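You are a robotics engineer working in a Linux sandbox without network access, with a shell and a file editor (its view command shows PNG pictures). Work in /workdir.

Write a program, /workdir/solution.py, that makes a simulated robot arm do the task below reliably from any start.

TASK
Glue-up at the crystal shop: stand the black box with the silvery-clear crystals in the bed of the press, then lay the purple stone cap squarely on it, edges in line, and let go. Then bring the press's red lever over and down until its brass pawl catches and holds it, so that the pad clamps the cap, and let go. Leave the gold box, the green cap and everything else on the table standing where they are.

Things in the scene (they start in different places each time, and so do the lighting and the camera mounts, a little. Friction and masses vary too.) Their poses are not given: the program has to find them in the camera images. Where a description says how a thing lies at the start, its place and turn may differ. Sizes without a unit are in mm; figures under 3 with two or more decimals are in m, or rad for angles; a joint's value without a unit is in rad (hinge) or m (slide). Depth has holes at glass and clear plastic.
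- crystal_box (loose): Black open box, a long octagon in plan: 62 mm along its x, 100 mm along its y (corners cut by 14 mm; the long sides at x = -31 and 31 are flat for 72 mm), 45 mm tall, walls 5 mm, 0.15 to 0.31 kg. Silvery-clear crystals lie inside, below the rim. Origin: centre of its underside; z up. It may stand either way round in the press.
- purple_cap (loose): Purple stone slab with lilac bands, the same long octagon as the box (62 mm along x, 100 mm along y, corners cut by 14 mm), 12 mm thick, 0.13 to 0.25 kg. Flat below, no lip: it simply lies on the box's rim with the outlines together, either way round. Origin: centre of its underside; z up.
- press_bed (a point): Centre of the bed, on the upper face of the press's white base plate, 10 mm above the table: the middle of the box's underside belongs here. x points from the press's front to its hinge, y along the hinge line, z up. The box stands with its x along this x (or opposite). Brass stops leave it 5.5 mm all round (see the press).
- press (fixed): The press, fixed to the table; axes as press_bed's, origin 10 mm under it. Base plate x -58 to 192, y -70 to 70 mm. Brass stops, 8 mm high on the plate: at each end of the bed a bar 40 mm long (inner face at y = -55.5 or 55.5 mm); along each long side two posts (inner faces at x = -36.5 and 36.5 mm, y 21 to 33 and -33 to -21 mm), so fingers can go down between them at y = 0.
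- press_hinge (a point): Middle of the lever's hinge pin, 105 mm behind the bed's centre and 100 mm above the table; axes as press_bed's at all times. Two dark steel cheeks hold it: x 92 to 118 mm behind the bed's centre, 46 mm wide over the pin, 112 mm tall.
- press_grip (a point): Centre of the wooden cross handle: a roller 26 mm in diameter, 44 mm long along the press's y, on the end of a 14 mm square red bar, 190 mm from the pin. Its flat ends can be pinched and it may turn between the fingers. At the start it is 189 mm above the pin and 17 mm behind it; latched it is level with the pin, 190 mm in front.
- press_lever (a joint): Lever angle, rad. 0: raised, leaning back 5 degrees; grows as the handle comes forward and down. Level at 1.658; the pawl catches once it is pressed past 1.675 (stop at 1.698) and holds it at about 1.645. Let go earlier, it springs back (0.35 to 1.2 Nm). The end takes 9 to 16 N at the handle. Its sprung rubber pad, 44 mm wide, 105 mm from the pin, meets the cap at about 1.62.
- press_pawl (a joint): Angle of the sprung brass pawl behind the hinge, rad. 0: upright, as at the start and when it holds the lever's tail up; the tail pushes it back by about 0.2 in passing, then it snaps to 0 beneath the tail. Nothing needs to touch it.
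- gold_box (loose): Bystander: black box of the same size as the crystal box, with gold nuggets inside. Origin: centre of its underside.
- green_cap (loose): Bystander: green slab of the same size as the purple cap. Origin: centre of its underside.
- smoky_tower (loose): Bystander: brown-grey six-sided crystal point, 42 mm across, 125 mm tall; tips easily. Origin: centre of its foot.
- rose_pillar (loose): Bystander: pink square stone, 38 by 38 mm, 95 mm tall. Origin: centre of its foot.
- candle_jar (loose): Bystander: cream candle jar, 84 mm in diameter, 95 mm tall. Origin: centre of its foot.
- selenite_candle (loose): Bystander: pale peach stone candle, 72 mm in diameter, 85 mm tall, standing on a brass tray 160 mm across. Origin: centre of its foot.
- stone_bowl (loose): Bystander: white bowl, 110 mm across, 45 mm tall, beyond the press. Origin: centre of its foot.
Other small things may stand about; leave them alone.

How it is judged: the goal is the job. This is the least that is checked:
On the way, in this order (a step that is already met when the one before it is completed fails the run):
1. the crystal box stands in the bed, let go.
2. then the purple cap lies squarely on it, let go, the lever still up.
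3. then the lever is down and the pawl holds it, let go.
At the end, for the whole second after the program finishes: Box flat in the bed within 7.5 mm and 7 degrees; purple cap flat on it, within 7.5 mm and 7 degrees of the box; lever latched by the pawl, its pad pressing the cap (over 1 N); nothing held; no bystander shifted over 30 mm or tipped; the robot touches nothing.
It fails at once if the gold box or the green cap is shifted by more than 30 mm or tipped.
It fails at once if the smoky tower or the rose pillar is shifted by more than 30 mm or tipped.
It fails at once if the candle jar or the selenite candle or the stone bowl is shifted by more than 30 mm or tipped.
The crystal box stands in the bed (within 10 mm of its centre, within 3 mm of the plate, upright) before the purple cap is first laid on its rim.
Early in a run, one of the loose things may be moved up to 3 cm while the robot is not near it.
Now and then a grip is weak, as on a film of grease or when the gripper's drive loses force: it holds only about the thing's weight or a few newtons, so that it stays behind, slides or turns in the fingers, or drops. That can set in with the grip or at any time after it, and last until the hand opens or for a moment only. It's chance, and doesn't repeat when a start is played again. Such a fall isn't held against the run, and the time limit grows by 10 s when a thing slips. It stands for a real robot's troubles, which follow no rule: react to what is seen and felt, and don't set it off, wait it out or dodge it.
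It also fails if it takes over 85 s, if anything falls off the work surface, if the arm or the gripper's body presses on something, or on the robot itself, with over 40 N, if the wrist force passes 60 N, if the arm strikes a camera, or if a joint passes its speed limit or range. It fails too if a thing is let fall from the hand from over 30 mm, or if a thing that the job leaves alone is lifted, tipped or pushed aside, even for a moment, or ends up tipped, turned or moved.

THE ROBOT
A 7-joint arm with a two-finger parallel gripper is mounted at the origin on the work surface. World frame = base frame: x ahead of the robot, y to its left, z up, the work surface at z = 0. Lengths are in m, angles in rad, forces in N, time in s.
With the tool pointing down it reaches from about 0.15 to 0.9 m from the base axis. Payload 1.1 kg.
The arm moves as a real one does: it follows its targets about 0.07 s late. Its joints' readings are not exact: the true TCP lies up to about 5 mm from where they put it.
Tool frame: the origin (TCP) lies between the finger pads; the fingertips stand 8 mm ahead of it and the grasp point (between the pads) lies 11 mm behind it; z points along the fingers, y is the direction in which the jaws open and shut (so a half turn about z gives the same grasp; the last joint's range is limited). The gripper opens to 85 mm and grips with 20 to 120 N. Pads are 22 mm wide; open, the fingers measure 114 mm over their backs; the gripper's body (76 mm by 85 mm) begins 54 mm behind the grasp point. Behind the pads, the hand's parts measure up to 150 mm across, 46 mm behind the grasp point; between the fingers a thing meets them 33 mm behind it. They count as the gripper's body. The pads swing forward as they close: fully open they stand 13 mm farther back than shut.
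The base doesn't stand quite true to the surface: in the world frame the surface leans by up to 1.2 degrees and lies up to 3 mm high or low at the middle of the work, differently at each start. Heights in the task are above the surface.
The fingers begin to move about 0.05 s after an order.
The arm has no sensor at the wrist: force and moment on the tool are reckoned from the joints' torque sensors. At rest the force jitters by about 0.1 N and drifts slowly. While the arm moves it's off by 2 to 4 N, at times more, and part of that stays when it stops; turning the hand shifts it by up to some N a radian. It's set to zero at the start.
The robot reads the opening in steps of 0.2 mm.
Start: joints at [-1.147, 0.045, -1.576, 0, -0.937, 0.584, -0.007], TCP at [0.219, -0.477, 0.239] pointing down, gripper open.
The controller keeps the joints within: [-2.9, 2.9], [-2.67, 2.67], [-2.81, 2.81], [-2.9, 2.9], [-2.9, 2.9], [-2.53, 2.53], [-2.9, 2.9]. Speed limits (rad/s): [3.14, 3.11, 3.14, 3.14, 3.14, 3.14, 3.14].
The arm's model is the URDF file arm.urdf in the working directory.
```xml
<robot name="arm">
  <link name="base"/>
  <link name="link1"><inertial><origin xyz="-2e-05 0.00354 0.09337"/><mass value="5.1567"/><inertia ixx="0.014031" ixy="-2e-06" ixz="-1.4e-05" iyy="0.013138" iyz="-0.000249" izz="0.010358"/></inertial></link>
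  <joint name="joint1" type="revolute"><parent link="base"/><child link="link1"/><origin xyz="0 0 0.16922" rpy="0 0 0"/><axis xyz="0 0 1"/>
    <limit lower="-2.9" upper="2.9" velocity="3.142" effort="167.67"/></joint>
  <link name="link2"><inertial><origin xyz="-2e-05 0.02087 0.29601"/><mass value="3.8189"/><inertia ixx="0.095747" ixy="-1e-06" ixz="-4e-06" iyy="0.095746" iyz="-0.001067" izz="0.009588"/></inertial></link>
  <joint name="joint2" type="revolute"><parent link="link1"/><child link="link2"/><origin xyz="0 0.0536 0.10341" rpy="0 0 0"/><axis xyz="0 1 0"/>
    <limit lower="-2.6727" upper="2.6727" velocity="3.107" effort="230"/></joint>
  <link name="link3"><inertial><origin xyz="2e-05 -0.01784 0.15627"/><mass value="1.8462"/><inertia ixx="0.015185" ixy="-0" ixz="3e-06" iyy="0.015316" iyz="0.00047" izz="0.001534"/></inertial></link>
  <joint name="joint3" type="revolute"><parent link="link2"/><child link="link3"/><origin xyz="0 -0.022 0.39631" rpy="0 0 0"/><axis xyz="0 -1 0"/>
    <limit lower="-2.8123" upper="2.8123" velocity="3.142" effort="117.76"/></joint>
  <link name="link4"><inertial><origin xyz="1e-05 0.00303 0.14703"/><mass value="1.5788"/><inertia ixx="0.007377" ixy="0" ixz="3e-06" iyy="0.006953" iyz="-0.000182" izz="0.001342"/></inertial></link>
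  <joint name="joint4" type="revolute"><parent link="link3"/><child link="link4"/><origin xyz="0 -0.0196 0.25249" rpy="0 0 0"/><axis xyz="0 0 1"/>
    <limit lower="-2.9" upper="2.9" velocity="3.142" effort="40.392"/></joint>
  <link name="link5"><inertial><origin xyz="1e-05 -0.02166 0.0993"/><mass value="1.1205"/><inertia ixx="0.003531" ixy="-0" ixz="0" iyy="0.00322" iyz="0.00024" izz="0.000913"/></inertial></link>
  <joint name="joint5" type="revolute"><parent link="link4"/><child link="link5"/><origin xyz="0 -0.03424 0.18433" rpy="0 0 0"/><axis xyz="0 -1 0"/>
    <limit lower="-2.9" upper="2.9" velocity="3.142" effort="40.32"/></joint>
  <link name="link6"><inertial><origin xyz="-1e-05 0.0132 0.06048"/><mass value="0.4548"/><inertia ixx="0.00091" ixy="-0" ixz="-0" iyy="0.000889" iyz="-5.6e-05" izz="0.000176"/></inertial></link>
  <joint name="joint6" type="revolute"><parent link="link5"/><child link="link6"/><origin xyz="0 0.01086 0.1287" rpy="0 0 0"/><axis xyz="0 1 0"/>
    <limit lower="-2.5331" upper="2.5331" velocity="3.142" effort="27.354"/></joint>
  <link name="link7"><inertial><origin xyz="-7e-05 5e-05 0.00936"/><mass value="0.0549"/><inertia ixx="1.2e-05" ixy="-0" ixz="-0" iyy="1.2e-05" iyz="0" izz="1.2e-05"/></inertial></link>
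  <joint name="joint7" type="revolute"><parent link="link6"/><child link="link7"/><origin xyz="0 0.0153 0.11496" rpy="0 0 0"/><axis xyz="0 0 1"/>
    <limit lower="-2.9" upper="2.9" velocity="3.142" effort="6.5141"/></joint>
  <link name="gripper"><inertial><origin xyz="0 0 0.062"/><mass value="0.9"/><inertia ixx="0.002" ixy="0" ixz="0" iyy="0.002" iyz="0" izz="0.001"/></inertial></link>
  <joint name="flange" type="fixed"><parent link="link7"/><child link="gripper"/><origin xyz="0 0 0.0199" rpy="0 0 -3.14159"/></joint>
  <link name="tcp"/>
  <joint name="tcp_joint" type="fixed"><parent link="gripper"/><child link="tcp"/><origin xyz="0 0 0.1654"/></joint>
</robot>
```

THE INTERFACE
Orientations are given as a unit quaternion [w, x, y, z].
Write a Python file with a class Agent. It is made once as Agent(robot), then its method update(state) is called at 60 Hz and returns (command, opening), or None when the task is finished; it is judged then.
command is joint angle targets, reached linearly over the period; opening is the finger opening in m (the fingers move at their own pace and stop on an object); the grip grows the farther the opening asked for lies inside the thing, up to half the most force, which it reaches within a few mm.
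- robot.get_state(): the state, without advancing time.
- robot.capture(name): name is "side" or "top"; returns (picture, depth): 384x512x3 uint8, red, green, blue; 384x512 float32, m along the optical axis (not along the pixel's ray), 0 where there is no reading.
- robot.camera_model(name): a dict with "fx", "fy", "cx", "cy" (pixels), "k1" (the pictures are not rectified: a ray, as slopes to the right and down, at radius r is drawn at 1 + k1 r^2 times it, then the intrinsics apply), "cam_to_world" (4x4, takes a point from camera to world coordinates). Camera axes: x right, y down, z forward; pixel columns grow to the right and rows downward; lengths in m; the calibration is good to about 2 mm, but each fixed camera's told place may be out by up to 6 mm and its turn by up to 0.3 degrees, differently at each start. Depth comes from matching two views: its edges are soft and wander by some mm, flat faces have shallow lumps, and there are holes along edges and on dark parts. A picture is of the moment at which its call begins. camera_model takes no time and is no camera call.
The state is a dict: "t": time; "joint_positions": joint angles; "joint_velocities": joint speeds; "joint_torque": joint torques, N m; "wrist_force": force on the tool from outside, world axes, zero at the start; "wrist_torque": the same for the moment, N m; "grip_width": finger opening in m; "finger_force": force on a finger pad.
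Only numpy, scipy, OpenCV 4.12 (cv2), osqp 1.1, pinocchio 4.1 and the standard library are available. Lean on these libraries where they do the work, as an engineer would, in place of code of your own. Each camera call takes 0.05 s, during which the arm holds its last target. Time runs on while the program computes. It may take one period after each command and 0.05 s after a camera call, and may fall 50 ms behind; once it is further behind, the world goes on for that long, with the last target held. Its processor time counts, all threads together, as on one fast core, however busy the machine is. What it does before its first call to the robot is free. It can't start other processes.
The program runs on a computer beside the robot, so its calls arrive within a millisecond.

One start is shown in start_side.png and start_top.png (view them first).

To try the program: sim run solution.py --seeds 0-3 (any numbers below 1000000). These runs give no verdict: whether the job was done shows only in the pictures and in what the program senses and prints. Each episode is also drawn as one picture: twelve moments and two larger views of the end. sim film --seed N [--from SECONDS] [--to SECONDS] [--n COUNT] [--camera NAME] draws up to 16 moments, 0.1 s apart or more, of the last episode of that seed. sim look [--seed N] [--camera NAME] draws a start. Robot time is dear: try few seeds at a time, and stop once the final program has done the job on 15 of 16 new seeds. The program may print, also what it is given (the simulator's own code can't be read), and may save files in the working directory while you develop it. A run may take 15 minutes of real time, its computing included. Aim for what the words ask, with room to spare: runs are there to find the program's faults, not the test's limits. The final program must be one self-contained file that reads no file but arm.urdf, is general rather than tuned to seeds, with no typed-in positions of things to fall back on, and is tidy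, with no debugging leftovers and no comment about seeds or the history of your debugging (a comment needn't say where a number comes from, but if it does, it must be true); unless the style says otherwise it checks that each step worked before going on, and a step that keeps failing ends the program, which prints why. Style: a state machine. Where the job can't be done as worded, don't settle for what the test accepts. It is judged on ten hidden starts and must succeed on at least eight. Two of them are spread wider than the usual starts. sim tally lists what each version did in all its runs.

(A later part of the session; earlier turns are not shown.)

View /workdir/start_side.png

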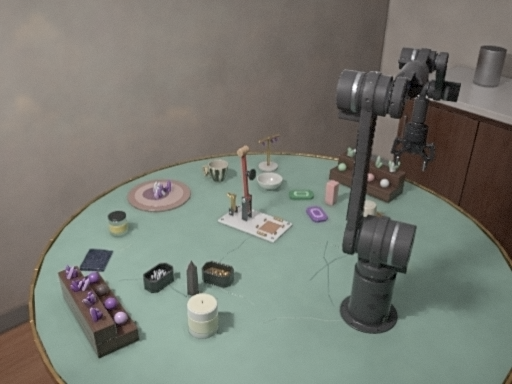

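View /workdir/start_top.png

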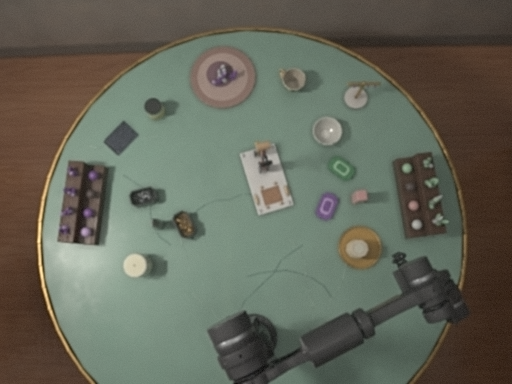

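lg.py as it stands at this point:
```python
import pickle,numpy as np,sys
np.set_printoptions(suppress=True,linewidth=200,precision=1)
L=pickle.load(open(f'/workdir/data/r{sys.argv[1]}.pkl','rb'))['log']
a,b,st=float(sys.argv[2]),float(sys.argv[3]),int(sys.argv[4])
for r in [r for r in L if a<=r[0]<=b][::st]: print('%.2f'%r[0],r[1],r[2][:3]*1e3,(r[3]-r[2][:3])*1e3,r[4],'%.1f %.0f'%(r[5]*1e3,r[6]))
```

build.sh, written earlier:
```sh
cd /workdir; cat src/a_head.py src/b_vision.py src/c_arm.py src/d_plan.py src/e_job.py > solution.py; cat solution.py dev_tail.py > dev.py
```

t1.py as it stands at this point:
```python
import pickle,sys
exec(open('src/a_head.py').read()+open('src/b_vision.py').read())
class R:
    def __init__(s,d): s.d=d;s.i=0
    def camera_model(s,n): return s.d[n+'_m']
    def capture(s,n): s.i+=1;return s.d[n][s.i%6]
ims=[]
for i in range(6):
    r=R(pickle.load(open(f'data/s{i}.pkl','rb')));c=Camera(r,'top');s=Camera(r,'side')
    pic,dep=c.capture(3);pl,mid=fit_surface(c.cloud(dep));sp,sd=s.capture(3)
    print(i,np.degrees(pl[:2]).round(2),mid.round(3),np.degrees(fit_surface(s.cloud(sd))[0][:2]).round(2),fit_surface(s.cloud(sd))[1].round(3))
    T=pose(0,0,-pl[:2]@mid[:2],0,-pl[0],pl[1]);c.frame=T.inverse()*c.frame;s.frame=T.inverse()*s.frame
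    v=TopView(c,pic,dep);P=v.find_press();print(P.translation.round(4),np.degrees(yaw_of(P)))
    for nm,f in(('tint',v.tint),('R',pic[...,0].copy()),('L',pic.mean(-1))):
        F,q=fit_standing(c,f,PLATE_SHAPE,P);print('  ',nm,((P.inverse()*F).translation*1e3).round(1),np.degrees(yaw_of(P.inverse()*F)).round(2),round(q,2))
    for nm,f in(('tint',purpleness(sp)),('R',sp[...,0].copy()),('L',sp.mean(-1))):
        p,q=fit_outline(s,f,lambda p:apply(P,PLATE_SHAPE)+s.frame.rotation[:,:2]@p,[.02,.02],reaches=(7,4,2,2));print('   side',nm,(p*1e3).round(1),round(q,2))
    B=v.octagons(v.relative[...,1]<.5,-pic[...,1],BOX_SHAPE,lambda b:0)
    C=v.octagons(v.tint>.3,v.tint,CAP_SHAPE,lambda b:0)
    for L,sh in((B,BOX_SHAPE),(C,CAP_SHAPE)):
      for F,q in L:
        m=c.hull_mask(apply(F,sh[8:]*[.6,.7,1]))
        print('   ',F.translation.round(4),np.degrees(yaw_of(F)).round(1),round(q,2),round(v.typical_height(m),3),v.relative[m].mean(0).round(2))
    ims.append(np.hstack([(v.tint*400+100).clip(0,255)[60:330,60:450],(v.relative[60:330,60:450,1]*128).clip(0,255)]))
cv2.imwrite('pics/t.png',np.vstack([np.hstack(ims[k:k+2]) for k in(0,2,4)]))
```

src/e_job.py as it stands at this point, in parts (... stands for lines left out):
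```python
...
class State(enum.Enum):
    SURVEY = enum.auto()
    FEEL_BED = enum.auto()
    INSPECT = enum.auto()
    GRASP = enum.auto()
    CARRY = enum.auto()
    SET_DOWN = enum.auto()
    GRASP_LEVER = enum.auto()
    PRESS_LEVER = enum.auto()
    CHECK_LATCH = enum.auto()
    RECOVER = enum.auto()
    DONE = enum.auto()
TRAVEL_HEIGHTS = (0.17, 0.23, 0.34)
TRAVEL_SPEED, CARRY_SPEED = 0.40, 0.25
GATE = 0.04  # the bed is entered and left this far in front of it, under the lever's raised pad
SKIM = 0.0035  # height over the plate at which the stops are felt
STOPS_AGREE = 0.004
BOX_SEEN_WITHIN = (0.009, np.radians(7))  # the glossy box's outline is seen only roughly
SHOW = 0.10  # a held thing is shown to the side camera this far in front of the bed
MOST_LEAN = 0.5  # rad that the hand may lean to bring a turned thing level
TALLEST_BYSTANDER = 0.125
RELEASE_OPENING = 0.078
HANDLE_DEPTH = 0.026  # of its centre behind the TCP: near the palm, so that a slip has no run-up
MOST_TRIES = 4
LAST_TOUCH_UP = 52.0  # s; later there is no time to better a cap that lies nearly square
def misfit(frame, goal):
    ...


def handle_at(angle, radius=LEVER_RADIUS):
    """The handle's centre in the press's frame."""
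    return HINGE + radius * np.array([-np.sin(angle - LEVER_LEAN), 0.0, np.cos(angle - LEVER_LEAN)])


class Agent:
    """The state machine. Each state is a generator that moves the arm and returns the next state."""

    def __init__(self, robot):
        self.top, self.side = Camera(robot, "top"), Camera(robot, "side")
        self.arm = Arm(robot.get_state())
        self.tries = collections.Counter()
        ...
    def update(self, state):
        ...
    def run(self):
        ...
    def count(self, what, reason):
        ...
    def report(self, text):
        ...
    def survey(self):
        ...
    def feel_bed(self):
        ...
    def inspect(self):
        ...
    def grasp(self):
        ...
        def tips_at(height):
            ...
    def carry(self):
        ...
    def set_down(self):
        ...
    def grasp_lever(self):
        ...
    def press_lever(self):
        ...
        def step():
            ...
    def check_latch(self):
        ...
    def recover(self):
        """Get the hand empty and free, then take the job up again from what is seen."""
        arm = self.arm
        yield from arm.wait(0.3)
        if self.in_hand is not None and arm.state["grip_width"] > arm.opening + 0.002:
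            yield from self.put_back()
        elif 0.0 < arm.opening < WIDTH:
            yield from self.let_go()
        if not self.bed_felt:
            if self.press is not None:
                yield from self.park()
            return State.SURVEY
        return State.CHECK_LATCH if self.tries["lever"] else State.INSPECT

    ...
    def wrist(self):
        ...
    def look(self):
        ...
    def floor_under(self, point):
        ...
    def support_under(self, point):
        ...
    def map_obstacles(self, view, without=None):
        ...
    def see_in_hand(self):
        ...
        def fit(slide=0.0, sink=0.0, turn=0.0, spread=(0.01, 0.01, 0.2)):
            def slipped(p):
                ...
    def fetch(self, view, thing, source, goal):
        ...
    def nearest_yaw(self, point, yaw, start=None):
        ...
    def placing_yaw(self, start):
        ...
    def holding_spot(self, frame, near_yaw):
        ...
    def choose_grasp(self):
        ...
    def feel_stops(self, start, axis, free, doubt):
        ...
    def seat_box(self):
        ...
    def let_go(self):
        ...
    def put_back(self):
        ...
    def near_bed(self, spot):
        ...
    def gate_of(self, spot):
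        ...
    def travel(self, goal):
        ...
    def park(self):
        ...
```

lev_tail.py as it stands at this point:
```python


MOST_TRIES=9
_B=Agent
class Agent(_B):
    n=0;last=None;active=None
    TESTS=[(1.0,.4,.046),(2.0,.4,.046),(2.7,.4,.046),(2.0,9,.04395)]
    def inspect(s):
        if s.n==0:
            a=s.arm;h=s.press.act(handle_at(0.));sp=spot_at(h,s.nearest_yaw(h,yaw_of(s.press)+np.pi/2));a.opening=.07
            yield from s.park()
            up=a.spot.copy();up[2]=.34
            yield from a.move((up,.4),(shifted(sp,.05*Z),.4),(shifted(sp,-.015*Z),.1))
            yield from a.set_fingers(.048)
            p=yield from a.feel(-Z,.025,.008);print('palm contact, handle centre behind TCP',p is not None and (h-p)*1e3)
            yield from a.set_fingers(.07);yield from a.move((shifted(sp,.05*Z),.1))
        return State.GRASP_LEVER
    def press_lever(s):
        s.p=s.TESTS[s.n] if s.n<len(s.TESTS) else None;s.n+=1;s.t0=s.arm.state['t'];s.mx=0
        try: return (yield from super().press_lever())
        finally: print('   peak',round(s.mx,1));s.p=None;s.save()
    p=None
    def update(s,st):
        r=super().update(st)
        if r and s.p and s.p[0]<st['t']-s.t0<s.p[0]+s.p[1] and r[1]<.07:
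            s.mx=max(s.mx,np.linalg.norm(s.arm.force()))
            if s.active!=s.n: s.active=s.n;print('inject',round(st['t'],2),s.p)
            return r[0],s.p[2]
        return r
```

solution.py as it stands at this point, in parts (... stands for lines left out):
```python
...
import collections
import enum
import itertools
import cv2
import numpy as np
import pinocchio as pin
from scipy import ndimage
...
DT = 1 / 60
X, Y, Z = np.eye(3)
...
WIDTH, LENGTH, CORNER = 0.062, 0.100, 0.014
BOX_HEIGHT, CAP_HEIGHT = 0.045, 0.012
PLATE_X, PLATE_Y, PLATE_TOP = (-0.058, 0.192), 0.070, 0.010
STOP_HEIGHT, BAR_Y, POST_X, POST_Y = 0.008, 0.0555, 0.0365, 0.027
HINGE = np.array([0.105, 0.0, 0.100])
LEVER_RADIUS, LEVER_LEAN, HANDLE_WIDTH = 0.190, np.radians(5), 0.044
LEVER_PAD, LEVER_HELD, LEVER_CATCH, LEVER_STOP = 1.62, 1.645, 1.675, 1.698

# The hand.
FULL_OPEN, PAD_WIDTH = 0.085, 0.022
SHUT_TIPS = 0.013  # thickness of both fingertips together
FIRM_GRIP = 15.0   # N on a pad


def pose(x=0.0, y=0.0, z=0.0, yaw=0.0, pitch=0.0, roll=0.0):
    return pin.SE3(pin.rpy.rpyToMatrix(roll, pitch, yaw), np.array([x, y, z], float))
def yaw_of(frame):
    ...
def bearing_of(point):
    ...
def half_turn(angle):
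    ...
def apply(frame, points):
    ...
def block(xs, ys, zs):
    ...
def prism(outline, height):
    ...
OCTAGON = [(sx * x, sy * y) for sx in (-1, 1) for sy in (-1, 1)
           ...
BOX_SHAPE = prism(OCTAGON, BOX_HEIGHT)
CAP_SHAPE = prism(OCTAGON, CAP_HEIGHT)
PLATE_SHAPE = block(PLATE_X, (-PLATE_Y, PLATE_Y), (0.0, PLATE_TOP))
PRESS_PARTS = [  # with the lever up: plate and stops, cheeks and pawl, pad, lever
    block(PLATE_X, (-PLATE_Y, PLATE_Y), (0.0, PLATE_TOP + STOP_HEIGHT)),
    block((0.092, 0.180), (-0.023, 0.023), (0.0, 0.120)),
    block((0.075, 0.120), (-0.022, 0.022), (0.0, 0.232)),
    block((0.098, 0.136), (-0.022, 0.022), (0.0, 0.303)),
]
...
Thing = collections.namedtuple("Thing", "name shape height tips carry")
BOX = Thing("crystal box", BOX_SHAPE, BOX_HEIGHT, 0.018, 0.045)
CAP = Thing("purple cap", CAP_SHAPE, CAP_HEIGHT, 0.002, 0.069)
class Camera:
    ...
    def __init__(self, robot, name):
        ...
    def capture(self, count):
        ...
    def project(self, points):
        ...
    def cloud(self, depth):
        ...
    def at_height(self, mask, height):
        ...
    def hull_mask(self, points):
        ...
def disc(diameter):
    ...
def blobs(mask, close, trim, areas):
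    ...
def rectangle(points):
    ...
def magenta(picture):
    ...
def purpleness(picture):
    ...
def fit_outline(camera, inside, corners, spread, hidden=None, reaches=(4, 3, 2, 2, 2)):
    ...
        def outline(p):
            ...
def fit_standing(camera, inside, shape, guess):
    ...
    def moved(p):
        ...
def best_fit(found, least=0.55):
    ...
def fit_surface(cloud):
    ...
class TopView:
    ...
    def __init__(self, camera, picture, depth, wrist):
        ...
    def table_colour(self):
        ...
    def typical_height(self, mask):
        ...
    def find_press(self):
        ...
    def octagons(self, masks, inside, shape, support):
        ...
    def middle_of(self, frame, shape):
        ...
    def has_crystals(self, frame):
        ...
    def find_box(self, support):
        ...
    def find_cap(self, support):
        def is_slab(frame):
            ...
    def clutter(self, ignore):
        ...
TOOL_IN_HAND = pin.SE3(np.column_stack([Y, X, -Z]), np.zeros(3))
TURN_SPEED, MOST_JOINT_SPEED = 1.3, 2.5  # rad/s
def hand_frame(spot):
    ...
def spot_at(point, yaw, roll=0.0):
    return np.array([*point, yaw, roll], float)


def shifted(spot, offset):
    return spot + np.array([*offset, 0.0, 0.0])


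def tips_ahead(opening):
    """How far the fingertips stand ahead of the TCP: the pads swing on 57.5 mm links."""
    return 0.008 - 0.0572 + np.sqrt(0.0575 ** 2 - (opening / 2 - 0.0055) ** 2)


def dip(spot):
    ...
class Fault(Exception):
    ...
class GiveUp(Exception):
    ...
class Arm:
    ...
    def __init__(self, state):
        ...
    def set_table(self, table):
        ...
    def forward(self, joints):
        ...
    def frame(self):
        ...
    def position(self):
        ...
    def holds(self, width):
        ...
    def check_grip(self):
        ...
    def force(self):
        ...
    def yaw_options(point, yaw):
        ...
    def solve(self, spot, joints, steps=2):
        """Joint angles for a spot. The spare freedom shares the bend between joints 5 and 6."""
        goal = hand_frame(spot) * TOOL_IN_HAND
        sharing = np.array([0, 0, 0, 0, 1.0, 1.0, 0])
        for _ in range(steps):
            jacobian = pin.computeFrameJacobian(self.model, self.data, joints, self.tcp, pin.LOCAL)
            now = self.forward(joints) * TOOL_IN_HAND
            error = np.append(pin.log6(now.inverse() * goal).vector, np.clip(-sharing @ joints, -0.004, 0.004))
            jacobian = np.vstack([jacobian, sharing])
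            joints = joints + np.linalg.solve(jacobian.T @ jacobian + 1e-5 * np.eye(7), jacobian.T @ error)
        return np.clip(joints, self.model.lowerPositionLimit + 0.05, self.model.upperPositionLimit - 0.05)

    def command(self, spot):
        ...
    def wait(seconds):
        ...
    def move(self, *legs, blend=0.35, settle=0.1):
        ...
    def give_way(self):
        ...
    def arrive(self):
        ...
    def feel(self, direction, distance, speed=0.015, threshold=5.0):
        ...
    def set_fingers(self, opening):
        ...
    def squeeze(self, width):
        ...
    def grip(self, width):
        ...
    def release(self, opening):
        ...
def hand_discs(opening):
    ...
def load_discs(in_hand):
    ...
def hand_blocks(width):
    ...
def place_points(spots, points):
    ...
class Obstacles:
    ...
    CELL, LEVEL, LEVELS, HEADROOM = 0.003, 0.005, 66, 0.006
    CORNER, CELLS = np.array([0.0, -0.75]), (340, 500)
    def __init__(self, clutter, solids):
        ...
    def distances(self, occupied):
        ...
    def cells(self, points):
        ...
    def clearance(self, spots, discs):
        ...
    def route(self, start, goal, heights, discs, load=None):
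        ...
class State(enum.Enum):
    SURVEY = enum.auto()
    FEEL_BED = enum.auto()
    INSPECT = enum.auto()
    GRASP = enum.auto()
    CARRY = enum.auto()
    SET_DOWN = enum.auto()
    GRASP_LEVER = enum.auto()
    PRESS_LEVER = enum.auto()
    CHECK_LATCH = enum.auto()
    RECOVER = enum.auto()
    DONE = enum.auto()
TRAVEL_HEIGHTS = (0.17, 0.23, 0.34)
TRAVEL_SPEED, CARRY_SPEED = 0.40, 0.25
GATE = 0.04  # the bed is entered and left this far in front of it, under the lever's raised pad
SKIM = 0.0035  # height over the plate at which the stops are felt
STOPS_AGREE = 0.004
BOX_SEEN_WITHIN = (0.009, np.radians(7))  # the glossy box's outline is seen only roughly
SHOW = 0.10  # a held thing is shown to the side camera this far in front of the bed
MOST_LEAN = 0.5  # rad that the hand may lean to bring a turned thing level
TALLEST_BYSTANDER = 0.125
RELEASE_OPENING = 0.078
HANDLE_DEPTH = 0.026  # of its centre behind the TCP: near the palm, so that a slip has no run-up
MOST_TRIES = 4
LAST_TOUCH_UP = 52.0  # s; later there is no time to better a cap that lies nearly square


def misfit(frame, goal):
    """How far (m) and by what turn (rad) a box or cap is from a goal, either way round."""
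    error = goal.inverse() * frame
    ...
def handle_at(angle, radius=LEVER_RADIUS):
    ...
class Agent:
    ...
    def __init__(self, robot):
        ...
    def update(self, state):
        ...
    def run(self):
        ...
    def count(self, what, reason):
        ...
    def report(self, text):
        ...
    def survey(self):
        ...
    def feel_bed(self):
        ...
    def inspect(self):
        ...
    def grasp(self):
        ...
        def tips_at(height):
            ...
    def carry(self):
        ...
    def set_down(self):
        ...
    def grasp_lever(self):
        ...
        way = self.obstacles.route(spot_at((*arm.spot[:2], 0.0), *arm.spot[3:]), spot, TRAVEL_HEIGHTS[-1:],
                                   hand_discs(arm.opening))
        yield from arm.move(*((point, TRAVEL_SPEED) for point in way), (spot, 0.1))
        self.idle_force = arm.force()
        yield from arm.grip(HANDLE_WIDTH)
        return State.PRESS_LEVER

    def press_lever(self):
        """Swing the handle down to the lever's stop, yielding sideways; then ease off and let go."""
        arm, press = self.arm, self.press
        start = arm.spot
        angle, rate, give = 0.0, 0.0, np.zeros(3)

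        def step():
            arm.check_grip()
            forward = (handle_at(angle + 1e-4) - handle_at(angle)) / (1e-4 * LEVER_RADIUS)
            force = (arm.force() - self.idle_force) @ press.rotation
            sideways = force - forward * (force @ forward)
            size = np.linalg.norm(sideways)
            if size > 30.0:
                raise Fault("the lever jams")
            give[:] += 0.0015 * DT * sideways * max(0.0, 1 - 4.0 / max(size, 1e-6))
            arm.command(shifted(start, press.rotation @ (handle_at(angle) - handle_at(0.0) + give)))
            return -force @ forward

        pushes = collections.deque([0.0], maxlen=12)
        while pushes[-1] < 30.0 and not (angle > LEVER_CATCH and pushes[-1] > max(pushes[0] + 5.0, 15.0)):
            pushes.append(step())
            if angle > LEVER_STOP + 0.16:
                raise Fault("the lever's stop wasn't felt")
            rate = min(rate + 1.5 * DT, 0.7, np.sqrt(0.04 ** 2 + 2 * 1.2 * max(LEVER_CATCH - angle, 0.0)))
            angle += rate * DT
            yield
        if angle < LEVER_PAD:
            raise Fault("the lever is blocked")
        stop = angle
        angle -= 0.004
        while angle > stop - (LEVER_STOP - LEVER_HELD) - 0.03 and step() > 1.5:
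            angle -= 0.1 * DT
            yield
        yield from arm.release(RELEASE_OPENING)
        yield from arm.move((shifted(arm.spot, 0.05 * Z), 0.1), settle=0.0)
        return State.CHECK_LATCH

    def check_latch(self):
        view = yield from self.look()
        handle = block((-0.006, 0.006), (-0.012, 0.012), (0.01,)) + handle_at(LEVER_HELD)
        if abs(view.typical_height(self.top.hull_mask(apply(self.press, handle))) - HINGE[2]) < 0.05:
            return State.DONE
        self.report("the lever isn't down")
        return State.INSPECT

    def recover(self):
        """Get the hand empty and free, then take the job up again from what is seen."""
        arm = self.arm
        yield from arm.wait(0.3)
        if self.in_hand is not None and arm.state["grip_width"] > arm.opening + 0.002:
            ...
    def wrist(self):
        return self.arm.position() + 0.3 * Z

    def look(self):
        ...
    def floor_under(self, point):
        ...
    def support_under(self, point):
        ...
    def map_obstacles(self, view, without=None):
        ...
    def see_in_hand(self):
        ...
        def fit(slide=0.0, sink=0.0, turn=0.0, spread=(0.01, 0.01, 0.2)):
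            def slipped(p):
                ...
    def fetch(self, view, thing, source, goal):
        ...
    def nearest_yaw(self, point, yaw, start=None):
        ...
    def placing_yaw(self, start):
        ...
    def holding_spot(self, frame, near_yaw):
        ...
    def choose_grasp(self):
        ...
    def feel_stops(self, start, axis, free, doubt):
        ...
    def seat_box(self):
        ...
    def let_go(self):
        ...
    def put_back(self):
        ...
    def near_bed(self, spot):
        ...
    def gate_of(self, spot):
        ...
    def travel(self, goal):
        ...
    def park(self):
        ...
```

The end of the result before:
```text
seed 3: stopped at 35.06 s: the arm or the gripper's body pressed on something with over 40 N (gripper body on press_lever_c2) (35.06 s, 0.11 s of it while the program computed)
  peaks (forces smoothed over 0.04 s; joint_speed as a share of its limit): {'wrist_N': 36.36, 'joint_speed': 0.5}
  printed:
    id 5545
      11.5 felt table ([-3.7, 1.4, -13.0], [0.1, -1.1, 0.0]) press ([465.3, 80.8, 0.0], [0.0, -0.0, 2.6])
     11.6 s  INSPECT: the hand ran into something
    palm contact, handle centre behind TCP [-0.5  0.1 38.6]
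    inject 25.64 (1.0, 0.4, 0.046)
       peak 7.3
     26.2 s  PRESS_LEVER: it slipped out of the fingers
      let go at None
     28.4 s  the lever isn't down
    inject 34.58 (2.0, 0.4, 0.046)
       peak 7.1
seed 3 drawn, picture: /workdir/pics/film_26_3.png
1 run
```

```bash
cd /workdir; python3 lg.py 5545 10.9 12 2; python3 - <<'E'
import pickle,glob,numpy as np
for f in sorted(glob.glob('/workdir/data/r*.pkl')):
    L=pickle.load(open(f,'rb'))['log']
    w=[round(r[0],1) for r in L if r[1] in('carry','set_down','press_lever') and r[7]<.05 and r[6]<45 and r[5]>r[7]+.01 and r[5]<.0625]
    print(f[-8:],len(w),sorted(set(w))[:12])
E
python3 - <<'E'
import os;os.chdir('/workdir')
exec(open('solution.py').read())
np.set_printoptions(suppress=True,precision=2)
for px,py,pyaw in[(.44,.06,-.25),(.44,.06,.25),(.40,.1,-.45),(.40,.1,.45),(.4,-.12,.45),(.38,0,0),(.56,-.05,0),(.56,.1,-.4),(.66,.1,.3)]:
    a=Arm({'joint_positions':[-1.147, 0.045, -1.576, 0, -0.937, 0.584, -0.007]});a.set_table(pose());P=pose(px,py,0,pyaw);yaw=Arm.yaw_options(P.translation,pyaw+np.pi/2)[0]
    for _ in a.move((spot_at(P.act(handle_at(0))+.05*Z,yaw),.3)):pass
    e0=np.linalg.norm(a.forward(a.joints).translation-a.spot[:3])
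    for _ in a.move((spot_at(P.act(handle_at(0)),yaw),.3)):pass
    r=np.linalg.norm(P.act(handle_at(1.66))[:2]);lm=min(.75,np.arcsin((r-.19)/.3 if r<.49 else 1));mx=0;err=0
    for an in np.arange(0,1.72,.7/60):
        lean=lm*np.clip((an-.5)/1.1,0,1);q=a.joints;a.command(spot_at(P.act(handle_at(an)),yaw,-lean*np.sign(np.sin(yaw-pyaw))));mx=max(mx,np.abs(a.joints-q).max()*60);err=max(err,np.linalg.norm(a.forward(a.joints).translation-a.spot[:3]))
    print(px,py,pyaw,round(lm,2),a.joints,'v %.2f err %.4f %.4f'%(mx,err,e0),[a.data.oMi[k].translation for k in(3,5,6)])
E
```

```text
10.91 feel_bed [433.7  53.9  16.4] [ 2.8 -0.4 -0.1] [ 0.5 -1.1 -1.6] 0.0 0
10.94 feel_bed [432.9  53.9  16.4] [ 2.6 -0.3 -0.2] [ 0.5 -0.9 -1.9] 0.0 0
10.97 feel_bed [432.   53.8  16.4] [ 2.3 -0.3 -0.3] [ 0.6 -0.7 -2.5] 0.0 0
11.01 feel_bed [431.2  53.8  16.4] [ 2.2 -0.2 -0.3] [ 1.  -1.1 -2.3] 0.0 0
11.04 feel_bed [430.4  53.8  16.4] [ 2.4 -0.1 -0.2] [ 3.9 -2.5 -5.1] -0.0 2
11.07 feel_bed [429.5  53.7  16.4] [ 3.2 -0.  -0.1] [ 4.7 -1.8 -6.1] -0.0 2
11.11 feel_bed [433.2  53.9  16.4] [-0.5 -0.2  0.1] [ 6.1 -1.9 -7. ] -0.0 3
11.14 feel_bed [433.2  53.9  16.4] [-0.5 -0.1  0.3] [ 5.9 -2.  -7.4] -0.0 3
11.18 feel_bed [433.2  53.9  16.4] [-0.4 -0.1  0.3] [ 2.6 -2.  -2.5] -0.0 1
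11.21 feel_bed [433.2  53.9  16.4] [-0.2 -0.1  0.2] [ 1.  -1.4 -2.3] -0.0 0
11.24 feel_bed [433.3  53.9  16.4] [-0.2 -0.1  0.1] [ 0.7 -1.5 -2.3] 0.0 0
11.28 feel_bed [434.4  53.9  16.4] [-1.4 -0.1  0. ] [ 0.6 -1.5 -2.4] 0.0 0
11.31 feel_bed [436.4  54.   16.4] [-3.4 -0.2  0. ] [ 0.3 -1.6 -2.5] 0.0 0
11.34 feel_bed [437.2  54.1  16.4] [-3.7 -0.2  0.1] [-0.  -1.3 -2.4] 0.0 0
11.38 feel_bed [437.2  54.1  16.4] [-2.5 -0.1  0.1] [-0.1 -1.2 -2.1] 0.0 0
11.41 feel_bed [437.2  54.1  16.4] [-1.   0.1  0.2] [-0.1 -1.4 -2.3] 0.0 0
11.44 feel_bed [437.2  54.1  16.4] [-0.   0.2  0.3] [-0.4 -1.  -2.8] 0.0 0
11.47 inspect [441.   52.7  21.5] [0.5 0.3 0.2] [-0.7 -1.1 -3.1] 0.0 0
11.51 inspect [441.   52.7  21.6] [0.6 0.3 0.1] [-0.6 -1.  -3.1] 0.0 0
11.54 inspect [441.   52.7  21.7] [ 0.4  0.3 -0.1] [-0.9 -1.2 -2.9] 3.7 0
11.57 inspect [441.   52.7  22.1] [ 0.1  0.2 -0.5] [-1.1 -0.9 -2.9] 8.3 0
11.61 recover [442.9  53.1  21.9] [0. 0. 0.] [ 11.3  -2.4 -14.2] 13.2 6
11.64 recover [442.9  53.1  21.9] [2.3 0.2 0.6] [ 14.6  -2.4 -16.6] 18.1 8
11.68 recover [442.9  53.1  21.9] [4.7 0.5 1.1] [ 16.2  -2.9 -18.4] 23.0 8
11.71 recover [442.9  53.1  21.9] [7.1 0.7 1.5] [ 18.6  -2.9 -21.7] 28.2 10
11.74 recover [442.9  53.1  21.9] [9.4 0.9 1.8] [ 22.5  -2.3 -25.5] 33.1 12
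11.78 recover [442.9  53.1  21.9] [11.6  1.1  2.1] [ 25.6  -3.3 -28. ] 38.0 13
11.81 recover [442.9  53.1  21.9] [13.4  1.2  2.5] [25.1 -1.9 12.4] 42.9 11
11.84 recover [442.9  53.1  21.9] [9.2 0.8 2.2] [-0.3 -1.8 -4.3] 48.0 0
11.88 recover [442.9  53.1  21.9] [3.6 0.1 1.7] [-1.1 -1.9 -2.6] 53.2 0
11.91 inspect [442.9  53.1  21.9] [ 2.  -0.   1.5] [ 0.5 -0.9 -3.3] 58.1 0
11.94 inspect [442.9  53.1  21.9] [ 2.  -0.   1.5] [ 1.  -0.6 -3.1] 63.0 0
11.97 inspect [442.9  53.1  22. ] [ 2.  -0.   1.5] [ 1.  -0.6 -3.2] 67.6 0
1844.pkl 0 []
2291.pkl 532 [18.0, 18.1, 18.2, 18.3, 18.4, 18.5, 18.6, 18.7, 18.8, 18.9, 19.0, 19.1]
4780.pkl 0 []
4920.pkl 8 [20.5, 20.8, 45.0, 45.3]
5020.pkl 0 []
5545.pkl 52 [25.7, 25.8, 25.9, 26.0, 26.1, 34.6, 34.7, 34.8, 34.9, 35.0]
5561.pkl 0 []
7060.pkl 0 []
7738.pkl 0 []
9764.pkl 32 [34.8, 34.9, 35.0, 35.1, 35.2, 35.3]
Traceback (most recent call last):
  File "<stdin>", line 6, in <module>
  File "<string>", line 449, in move
  File "<string>", line 405, in force
KeyError: 'wrist_force'
```

```bash
cd /workdir; python3 - <<'E'
exec(open('solution.py').read())
np.set_printoptions(suppress=True,precision=2,linewidth=200)
for px,py,pyaw in[(.44,.06,-.25),(.44,.06,.25),(.40,.1,-.45),(.40,.1,.45),(.4,-.12,.45),(.38,0,0),(.56,-.05,0),(.56,.1,-.4),(.48,.1,-.4),(.48,-.1,.4),(.66,.1,.3)]:
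    a=Arm({'joint_positions':[-1.147, 0.045, -1.576, 0, -0.937, 0.584, -0.007],'wrist_force':np.zeros(3)});a.set_table(pose());P=pose(px,py,0,pyaw);yaw=Arm.yaw_options(P.translation,pyaw+np.pi/2)[0]
    for _ in a.move((spot_at(P.act(handle_at(0))+.05*Z,yaw),.3)):pass
    e0=np.linalg.norm(a.forward(a.joints).translation-a.spot[:3])
    for _ in a.move((spot_at(P.act(handle_at(0)),yaw),.3)):pass
    r=np.linalg.norm(P.act(handle_at(1.66))[:2]);lm=min(.75,np.arcsin((r-.19)/.3 if r<.49 else 1));mx=0;err=0
    for an in np.arange(0,1.72,.7/60):
        lean=lm*np.clip((an-.5)/1.1,0,1);q=a.joints;a.command(spot_at(P.act(handle_at(an)),yaw,-lean*np.sign(np.sin(yaw-pyaw))));mx=max(mx,np.abs(a.joints-q).max()*60);err=max(err,np.linalg.norm(a.forward(a.joints).translation-a.spot[:3]))
    print(px,py,pyaw,round(lm,2),a.joints,'v %.2f err %.4f %.4f'%(mx,err,e0),*[a.data.oMi[k].translation for k in(3,5,6)])
E
```

```text
0.44 0.06 -0.25 0.63 [ 0.72 -0.81 -2.7  -0.63 -0.48  0.48  1.27] v 0.99 err 0.0000 0.0000 [-0.24 -0.17  0.55] [0.11 0.08 0.43] [0.2  0.12 0.34]
0.44 0.06 0.25 0.6 [-0.11 -1.08 -2.76  0.26 -0.45  0.45 -0.47] v 0.71 err 0.0082 0.0000 [-0.34  0.07  0.46] [ 0.08 -0.03  0.4 ] [ 0.19 -0.02  0.34]
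0.4 0.1 -0.45 0.57 [ 0.99 -0.55 -2.53 -0.62 -0.58  0.58  1.7 ] v 0.84 err 0.0000 0.0000 [-0.14 -0.15  0.61] [0.12 0.16 0.45] [0.19 0.2  0.35]
0.4 0.1 0.45 0.48 [-0.1  -1.04 -2.71  0.28 -0.54  0.54 -0.64] v 0.61 err 0.0000 0.0000 [-0.34  0.07  0.47] [ 0.09 -0.03  0.42] [ 0.2  -0.01  0.35]
0.4 -0.12 0.45 0.6 [-1.11 -0.48 -2.49  0.65 -0.6   0.6  -1.82] v 0.84 err 0.0000 0.0000 [-0.05  0.18  0.62] [ 0.08 -0.19  0.42] [ 0.16 -0.23  0.33]
0.38 0 0 0.36 [-0.02 -1.09 -2.69  0.01 -0.59  0.59 -0.03] v 0.53 err 0.0000 0.0000 [-0.35  0.04  0.46] [ 0.08 -0.02  0.44] [ 0.19 -0.02  0.37]
0.56 -0.05 0 0.75 [-0.24 -0.53 -2.63  0.5  -0.17  0.17 -0.66] v 1.40 err 0.0000 0.0000 [-0.19  0.08  0.62] [ 0.16 -0.06  0.38] [ 0.26 -0.06  0.3 ]
0.56 0.1 -0.4 0.75 [ 0.73 -0.17 -2.39 -0.99 -0.41  0.41  1.8 ] v 1.34 err 0.0000 0.0000 [-0.07 -0.02  0.66] [0.23 0.19 0.42] [0.3  0.21 0.32]
0.48 0.1 -0.4 0.75 [ 0.92 -0.36 -2.53 -0.91 -0.49  0.49  1.85] v 1.22 err 0.0000 0.0000 [-0.11 -0.09  0.64] [0.15 0.18 0.42] [0.23 0.21 0.32]
0.48 -0.1 0.4 0.75 [-0.97 -0.37 -2.5   0.89 -0.52  0.52 -1.86] v 1.17 err 0.0000 0.0000 [-0.05  0.13  0.64] [ 0.11 -0.18  0.39] [ 0.2  -0.21  0.3 ]
0.66 0.1 0.3 0.75 [-0.02 -0.14 -2.36  0.84 -0.14  0.14 -1.05] v 2.50 err 0.0000 0.0000 [-0.05  0.03  0.67] [ 0.28 -0.02  0.38] [0.38 0.   0.3 ]
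```

```bash
cd /workdir; python3 - <<'E'
s=open('src/c_arm.py').read()
s=s.replace('''        """Joint angles for a spot. The spare freedom shares the bend between joints 5 and 6."""
''','''        """Joint angles for a spot.

        The spare freedom shares the wrist's bend between joints 5 and 6; as the hand leans, joint 5
        takes more of it, which keeps the elbow open.
        """
''')
s=s.replace('''            error = np.append(pin.log6(now.inverse() * goal).vector, np.clip(-sharing @ joints, -0.004, 0.004))
''','''            posture = np.clip(-sharing @ joints - 4.0 * spot[4] ** 2, -0.012, 0.012)
            error = np.append(pin.log6(now.inverse() * goal).vector, posture)
''')
open('src/c_arm.py','w').write(s)
s=open('src/e_job.py').read()
a=s.index("    def press_lever(");b=s.index("    def check_latch(")
s=s[:a]+'''    def press_lever(self):
        """Swing the handle down to the lever's stop, yielding sideways; then ease off and let go.

        The hand leans back as it goes, so that a handle that slips springs past the palm, not into it.
        """
        arm, press = self.arm, self.press
        yaw = arm.spot[3]
        room = np.linalg.norm(press.act(handle_at(LEVER_HELD))[:2]) - WRIST_FROM_BASE
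        full_lean = -np.sign(np.sin(yaw - yaw_of(press))) * np.arcsin(np.clip(room / WRIST_BEHIND_TCP, 0.0, 0.66))
        angle, rate, give = 0.0, 0.0, np.zeros(3)

        def follow():
            """Send the hand to the present angle; returns how hard the lever pushes back."""
            arm.check_grip()
            forward = (handle_at(angle + 1e-4) - handle_at(angle)) / (1e-4 * LEVER_RADIUS)
            force = (arm.force() - self.idle_force) @ press.rotation
            sideways = force - forward * (force @ forward)
            size = np.linalg.norm(sideways)
            if size > 30.0:
                raise Fault("the lever jams")
            give[:] += 0.0015 * DT * sideways * max(0.0, 1 - 4.0 / max(size, 1e-6))
            lean = full_lean * np.sin(np.pi / 2 * np.clip(angle / LEVER_PAD, 0.0, 1.0)) ** 2
            arm.command(back_off(spot_at(press.act(handle_at(angle) + give), yaw, lean), -HANDLE_DEPTH))
            return -force @ forward

        pushes = collections.deque([0.0], maxlen=12)
        while pushes[-1] < 30.0 and not (angle > LEVER_CATCH and pushes[-1] > max(pushes[0] + 5.0, 15.0)):
            if angle > LEVER_STOP + 0.16:
                raise Fault("the lever's stop wasn't felt")
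            rate = min(rate + 1.5 * DT, 0.7, np.sqrt(0.04 ** 2 + 2.4 * max(LEVER_CATCH - angle, 0.0)))
            angle += rate * DT
            pushes.append(follow())
            yield
        if angle < LEVER_PAD:
            raise Fault("the lever is blocked")
        eased = angle - (LEVER_STOP - LEVER_HELD) - 0.03
        angle -= 0.004
        while angle > eased and follow() > 1.5:
            angle -= 0.1 * DT
            yield
        yield from arm.release(RELEASE_OPENING)
        yield from arm.move((shifted(arm.spot, 0.04 * Z), 0.1), settle=0.0)
        return State.CHECK_LATCH

'''+s[b:]
s=s.replace("HANDLE_DEPTH = 0.026  # of its centre behind the TCP: near the palm, so that a slip has no run-up\n","HANDLE_DEPTH = 0.005  # of its centre behind the TCP\nWRIST_FROM_BASE = 0.20  # least distance of the wrist from the base's axis\n")
s=s.replace("self.arm.position() + 0.3 * Z","self.arm.position() + WRIST_BEHIND_TCP * Z")
open('src/e_job.py','w').write(s)
s=open('src/a_head.py').read()
s=s.replace("FULL_OPEN, PAD_WIDTH = 0.085, 0.022","FULL_OPEN, PAD_WIDTH, WRIST_BEHIND_TCP = 0.085, 0.022, 0.30")
open('src/a_head.py','w').write(s)
s=open('src/c_arm.py').read()
s=s.replace('''def tips_ahead(''','''def back_off(spot, distance):
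    return shifted(spot, hand_frame(spot).rotation @ Z * distance)


def tips_ahead(''')
open('src/c_arm.py','w').write(s)
E
sh build.sh; python3 - <<'E'
exec(open('solution.py').read())
np.set_printoptions(suppress=True,precision=2,linewidth=200)
for px,py,pyaw in[(.44,.06,-.25),(.44,.06,.25),(.47,0,0),(.5,0,0),(.40,.1,-.45),(.40,.1,.45),(.4,-.12,.45),(.38,0,0),(.56,-.05,0),(.56,.1,-.4),(.48,.1,-.4),(.48,-.1,.4),(.66,.1,.3),(.66,.1,-.3)]:
    a=Arm({'joint_positions':[-1.147, 0.045, -1.576, 0, -0.937, 0.584, -0.007],'wrist_force':np.zeros(3)});a.set_table(pose());P=pose(px,py,0,pyaw);yaw=Arm.yaw_options(P.translation,pyaw+np.pi/2)[0]
    for _ in a.move((spot_at(P.act(handle_at(0))+.05*Z,yaw),.3)):pass
    for _ in a.move((spot_at(P.act(handle_at(0)),yaw),.3)):pass
    r=np.linalg.norm(P.act(handle_at(1.66))[:2]);lm=np.arcsin(min((r-.2)/.3,.66));mx=0;err=0
    for an in np.arange(0,1.72,.7/60):
        lean=lm*np.sin(np.pi/2*min(1,an/1.62))**2;q=a.joints;a.command(spot_at(P.act(handle_at(an)),yaw,-lean*np.sign(np.sin(yaw-pyaw))));mx=max(mx,np.abs(a.joints-q).max()*60);err=max(err,np.linalg.norm(a.forward(a.joints).translation-a.spot[:3]))
    print(px,py,pyaw,round(lm,2),a.joints,'v %.2f err %.4f'%(mx,err),*[a.data.oMi[k].translation for k in(3,5,6)],end=' ')
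    up=a.spot.copy();up[2]=.17;mx=0;q=a.joints;lo=0;w=1
    for _ in a.move((up,.1),(spot_at([.225,0,.17],yaw),.4)): mx=max(mx,np.abs(a.joints-q).max()*60);q=a.joints;lo=min(lo,q[2]);a.forward(q);w=min(w,np.linalg.norm(a.data.oMi[6].translation[:2]))
    print('park v %.2f q3 %.2f w %.2f'%(mx,lo,w))
E
```

```text
0.44 0.06 -0.25 0.59 [ 0.85 -0.48 -2.48 -0.65 -1.17 -0.22  1.43] v 0.88 err 0.0000 [-0.14 -0.12  0.62] [0.16 0.16 0.46] [0.21 0.12 0.35] park v 1.42 q3 -2.48 w 0.22
0.44 0.06 0.25 0.56 [-0.2  -0.72 -2.53  0.32 -1.05 -0.22 -0.6 ] v 0.74 err 0.0000 [-0.25  0.08  0.57] [ 0.15 -0.05  0.45] [ 0.2  -0.01  0.34] park v 1.11 q3 -2.53 w 0.20
0.47 0 0 0.66 [-0.06 -0.58 -2.5   0.07 -1.16 -0.6  -0.11] v 1.01 err 0.0000 [-0.22  0.05  0.6 ] [ 0.19 -0.03  0.45] [ 0.2  -0.02  0.32] park v 1.21 q3 -2.50 w 0.20
0.5 0 0 0.72 [-0.22 -0.42 -2.46  0.36 -1.25 -0.83 -0.5 ] v 2.50 err 0.0008 [-0.15  0.07  0.63] [ 0.21 -0.07  0.43] [ 0.21 -0.01  0.31] park v 1.44 q3 -2.46 w 0.21
0.4 0.1 -0.45 0.53 [ 1.04 -0.34 -2.36 -0.58 -1.13  0.01  1.74] v 0.80 err 0.0000 [-0.09 -0.1   0.65] [0.15 0.22 0.47] [0.2  0.2  0.36] park v 1.55 q3 -2.39 w 0.22
0.4 0.1 0.45 0.45 [-0.12 -0.81 -2.55  0.28 -0.92  0.12 -0.67] v 0.52 err 0.0000 [-0.28  0.07  0.55] [ 0.14 -0.04  0.46] [ 0.2  -0.01  0.36] park v 1.04 q3 -2.55 w 0.20
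0.4 -0.12 0.45 0.56 [-1.16 -0.26 -2.3   0.61 -1.22 -0.03 -1.87] v 0.84 err 0.0000 [-0.01  0.1   0.66] [ 0.1  -0.26  0.44] [ 0.17 -0.23  0.34] park v 1.60 q3 -2.38 w 0.22
0.38 0 0 0.32 [-0.02 -0.93 -2.59  0.01 -0.79  0.37 -0.03] v 0.50 err 0.0000 [-0.32  0.04  0.51] [ 0.12 -0.02  0.47] [ 0.2  -0.02  0.37] park v 0.92 q3 -2.59 w 0.20
0.56 -0.05 0 0.72 [-0.55 -0.18 -2.39  0.9  -1.27 -0.81 -1.29] v 1.95 err 0.0000 [-0.04  0.07  0.66] [ 0.22 -0.15  0.38] [ 0.27 -0.05  0.31] park v 1.36 q3 -2.39 w 0.23
0.56 0.1 -0.4 0.72 [ 0.88  0.16 -2.14 -0.97 -1.48 -0.6   1.95] v 1.06 err 0.0000 [0.02 0.07 0.66] [0.26 0.31 0.39] [0.31 0.21 0.32] park v 1.28 q3 -2.36 w 0.23
0.48 0.1 -0.4 0.72 [ 1.08  0.04 -2.28 -0.91 -1.53 -0.55  2.07] v 1.10 err 0.0000 [-0.02  0.03  0.67] [0.17 0.31 0.39] [0.23 0.21 0.32] park v 1.39 q3 -2.36 w 0.22
0.48 -0.1 0.4 0.72 [-1.12  0.03 -2.26  0.88 -1.55 -0.53 -2.06] v 1.08 err 0.0000 [0.03 0.   0.67] [ 0.13 -0.3   0.36] [ 0.21 -0.21  0.31] park v 1.35 q3 -2.36 w 0.22
0.66 0.1 0.3 0.72 [-0.23  0.11 -2.1   0.91 -1.26 -0.82 -1.28] v 1.46 err 0.0000 [0.05 0.02 0.67] [ 0.37 -0.09  0.38] [0.38 0.01 0.31] park v 1.20 q3 -2.36 w 0.23
0.66 0.1 -0.3 0.72 [ 0.67  0.26 -2.   -1.01 -1.39 -0.69  1.72] v 1.08 err 0.0000 [0.06 0.09 0.66] [0.36 0.28 0.4 ] [0.4  0.18 0.32] park v 1.31 q3 -2.36 w 0.23
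```

```bash
cd /workdir; cat > t9.py <<'E'
import sys
src=open('solution.py').read()
for k,H,mxl in((2.,.65,.6),(3.,.65,.6),(3.,.7,.6),(4.,.7,.6)):
  exec(src.replace('4.0 * spot[4] ** 2',f'{k} * spot[4] ** 2'));R=[]
  for px,py,pyaw in itertools.product((.38,.42,.45,.48,.52,.58,.66),(0,.03,.12),(-.45,-.25,-.08,0,.08,.25,.45)):
    a=Arm({'joint_positions':[0,.3,-1.2,0,-.8,.8,0],'wrist_force':np.zeros(3)});a.set_table(pose(roll=.015));P=pose(px,py,0,pyaw);yaw=Arm.yaw_options(P.translation,pyaw+np.pi/2)[0]
    for _ in a.move((spot_at(P.act(handle_at(0)),yaw),.3)):pass
    r=np.linalg.norm(P.act(handle_at(1.66))[:2]);lm=min(np.arcsin(min((r-.2)/.3,1)),np.arctan(r/H),mxl);mx=0
    for an in np.arange(0,1.72,.7/60):
        lean=lm*np.sin(np.pi/2*min(1,an/1.62))**2;q=a.joints;a.command(spot_at(P.act(handle_at(an)),yaw,-lean*np.sign(np.sin(yaw-pyaw))));mx=max(mx,np.abs(a.joints-q).max()*60)
    R.append((px,lm,mx,a.joints[2],abs(a.joints[3])))
  R=np.array(R);print(k,H,'v',R[:,2].max().round(2),'q3',R[:,3].min().round(2),'q4',R[:,4].max().round(2),[round(R[R[:,0]==p,1].mean(),2) for p in np.unique(R[:,0])])
E
python3 t9.py
```

```text
2.0 0.65 v 0.9 q3 -2.63 q4 0.71 [np.float64(0.37), np.float64(0.49), np.float64(0.52), np.float64(0.56), np.float64(0.6), np.float64(0.6), np.float64(0.6)]
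3.0 0.65 v 0.9 q3 -2.6 q4 0.71 [np.float64(0.37), np.float64(0.49), np.float64(0.52), np.float64(0.56), np.float64(0.6), np.float64(0.6), np.float64(0.6)]
3.0 0.7 v 0.9 q3 -2.6 q4 0.71 [np.float64(0.36), np.float64(0.46), np.float64(0.49), np.float64(0.52), np.float64(0.57), np.float64(0.6), np.float64(0.6)]
4.0 0.7 v 0.95 q3 -2.58 q4 0.72 [np.float64(0.36), np.float64(0.46), np.float64(0.49), np.float64(0.52), np.float64(0.57), np.float64(0.6), np.float64(0.6)]
```

```bash
cd /workdir; python3 - <<'E'
s=open('src/c_arm.py').read()
s=s.replace("4.0 * spot[4] ** 2","3.0 * spot[4] ** 2")
open('src/c_arm.py','w').write(s)
s=open('src/e_job.py').read()
a=s.index("        room = np.linalg");b=s.index("        angle, rate, give")
s=s[:a]+'''        reach = np.linalg.norm(press.act(handle_at(LEVER_HELD))[:2])
        full_lean = -np.sign(np.sin(yaw - yaw_of(press))) * backward_lean(reach)
'''+s[b:]
s=s.replace("WRIST_FROM_BASE = 0.20  # least distance of the wrist from the base's axis\n","")
s=s.replace('''class Agent:''','''def backward_lean(reach):
    """How far the hand may lean towards the base with the TCP this far from the base's axis."""
    clear_of_shoulder = np.arcsin(np.clip((reach - 0.20) / WRIST_BEHIND_TCP, 0.0, 1.0))
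    clear_of_singularity = np.arctan(reach / 0.65)
    return min(clear_of_shoulder, clear_of_singularity, 0.6)


class Agent:''')
s=s.replace('''        yield from arm.wait(0.3)
        if self.in_hand is not None and''','''        yield from arm.wait(0.0 if self.in_hand is None else 0.3)
        if self.in_hand is not None and''')
open('src/e_job.py','w').write(s)
s=open('lev_tail.py').read()
a=s.index("        if s.n==0:");b=s.index("        return State.GRASP_LEVER")
s=s[:a]+"        yield from s.park()\n"+s[b:]
s=s.replace("TESTS=[(1.0,.4,.046),(2.0,.4,.046),(2.7,.4,.046),(2.0,9,.04395)]","TESTS=[(1.5,.1,.046),(2.0,.1,.046),(2.8,.1,.046),(2.0,9,.04395)]")
open('lev_tail.py','w').write(s)
E
sh build.sh; cat dev.py lev_tail.py > lev.py; sim run lev.py --seeds 3
```

```text
seed 3: stopped at 53.22 s: the program stopped with an error, or used up its computing time (53.22 s, 0.08 s of it while the program computed)
  peaks (forces smoothed over 0.04 s; joint_speed as a share of its limit): {'wrist_N': 22.44, 'joint_speed': 0.47}
  printed:
    Traceback (most recent call last):
      File "/workdir/lev.py", line 1196, in update
        r=super().update(st)
      File "/workdir/lev.py", line 1178, in update
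        if r is None or (st['t']>83 and len(s.log)%120==0): s.save()
                                                            ~~~~~~^^
      File "/workdir/lev.py", line 1172, in save
        def save(s): pickle.dump(dict(caps=s.caps,log=s.log,ev=s.ev,models=s.models),open(f'data/r{s.id}.pkl','wb'))
                     ~~~~~~~~~~~^^^^^^^^^^^^^^^^^^^^^^^^^^^^^^^^^^^^^^^^^^^^^^^^^^^^^^^^^^^^^^^^^^^^^^^^^^^^^^^^^^^^
    OSError: [Errno 27] File too large
    id 5545
      11.4 felt table ([-3.7, 1.4, -13.0], [0.1, -1.1, 0.0]) press ([465.3, 80.8, 0.0], [0.0, -0.0, 2.6])
    inject 18.45 (1.5, 0.1, 0.046)
       peak 10.8
     18.6 s  PRESS_LEVER: it slipped out of the fingers
      let go at None
     20.6 s  the lever isn't down
    inject 26.88 (2.0, 0.1, 0.046)
       peak 13.7
     27.1 s  PRESS_LEVER: it slipped out of the fingers
      let go at None
     29.1 s  the lever isn't down
    inject 36.22 (2.8, 0.1, 0.046)
       peak 12.4
     36.5 s  PRESS_LEVER: it slipped out of the fingers
      let go at None
     38.6 s  the lever isn't down
    inject 44.97 (2.0, 9, 0.04395)
       peak 13.2
     50.4 s  PRESS_LEVER: the lever's stop wasn't felt
      let go at None
     52.7 s  the job is done
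seed 3 drawn, picture: /workdir/pics/film_27_3.png
1 run
```

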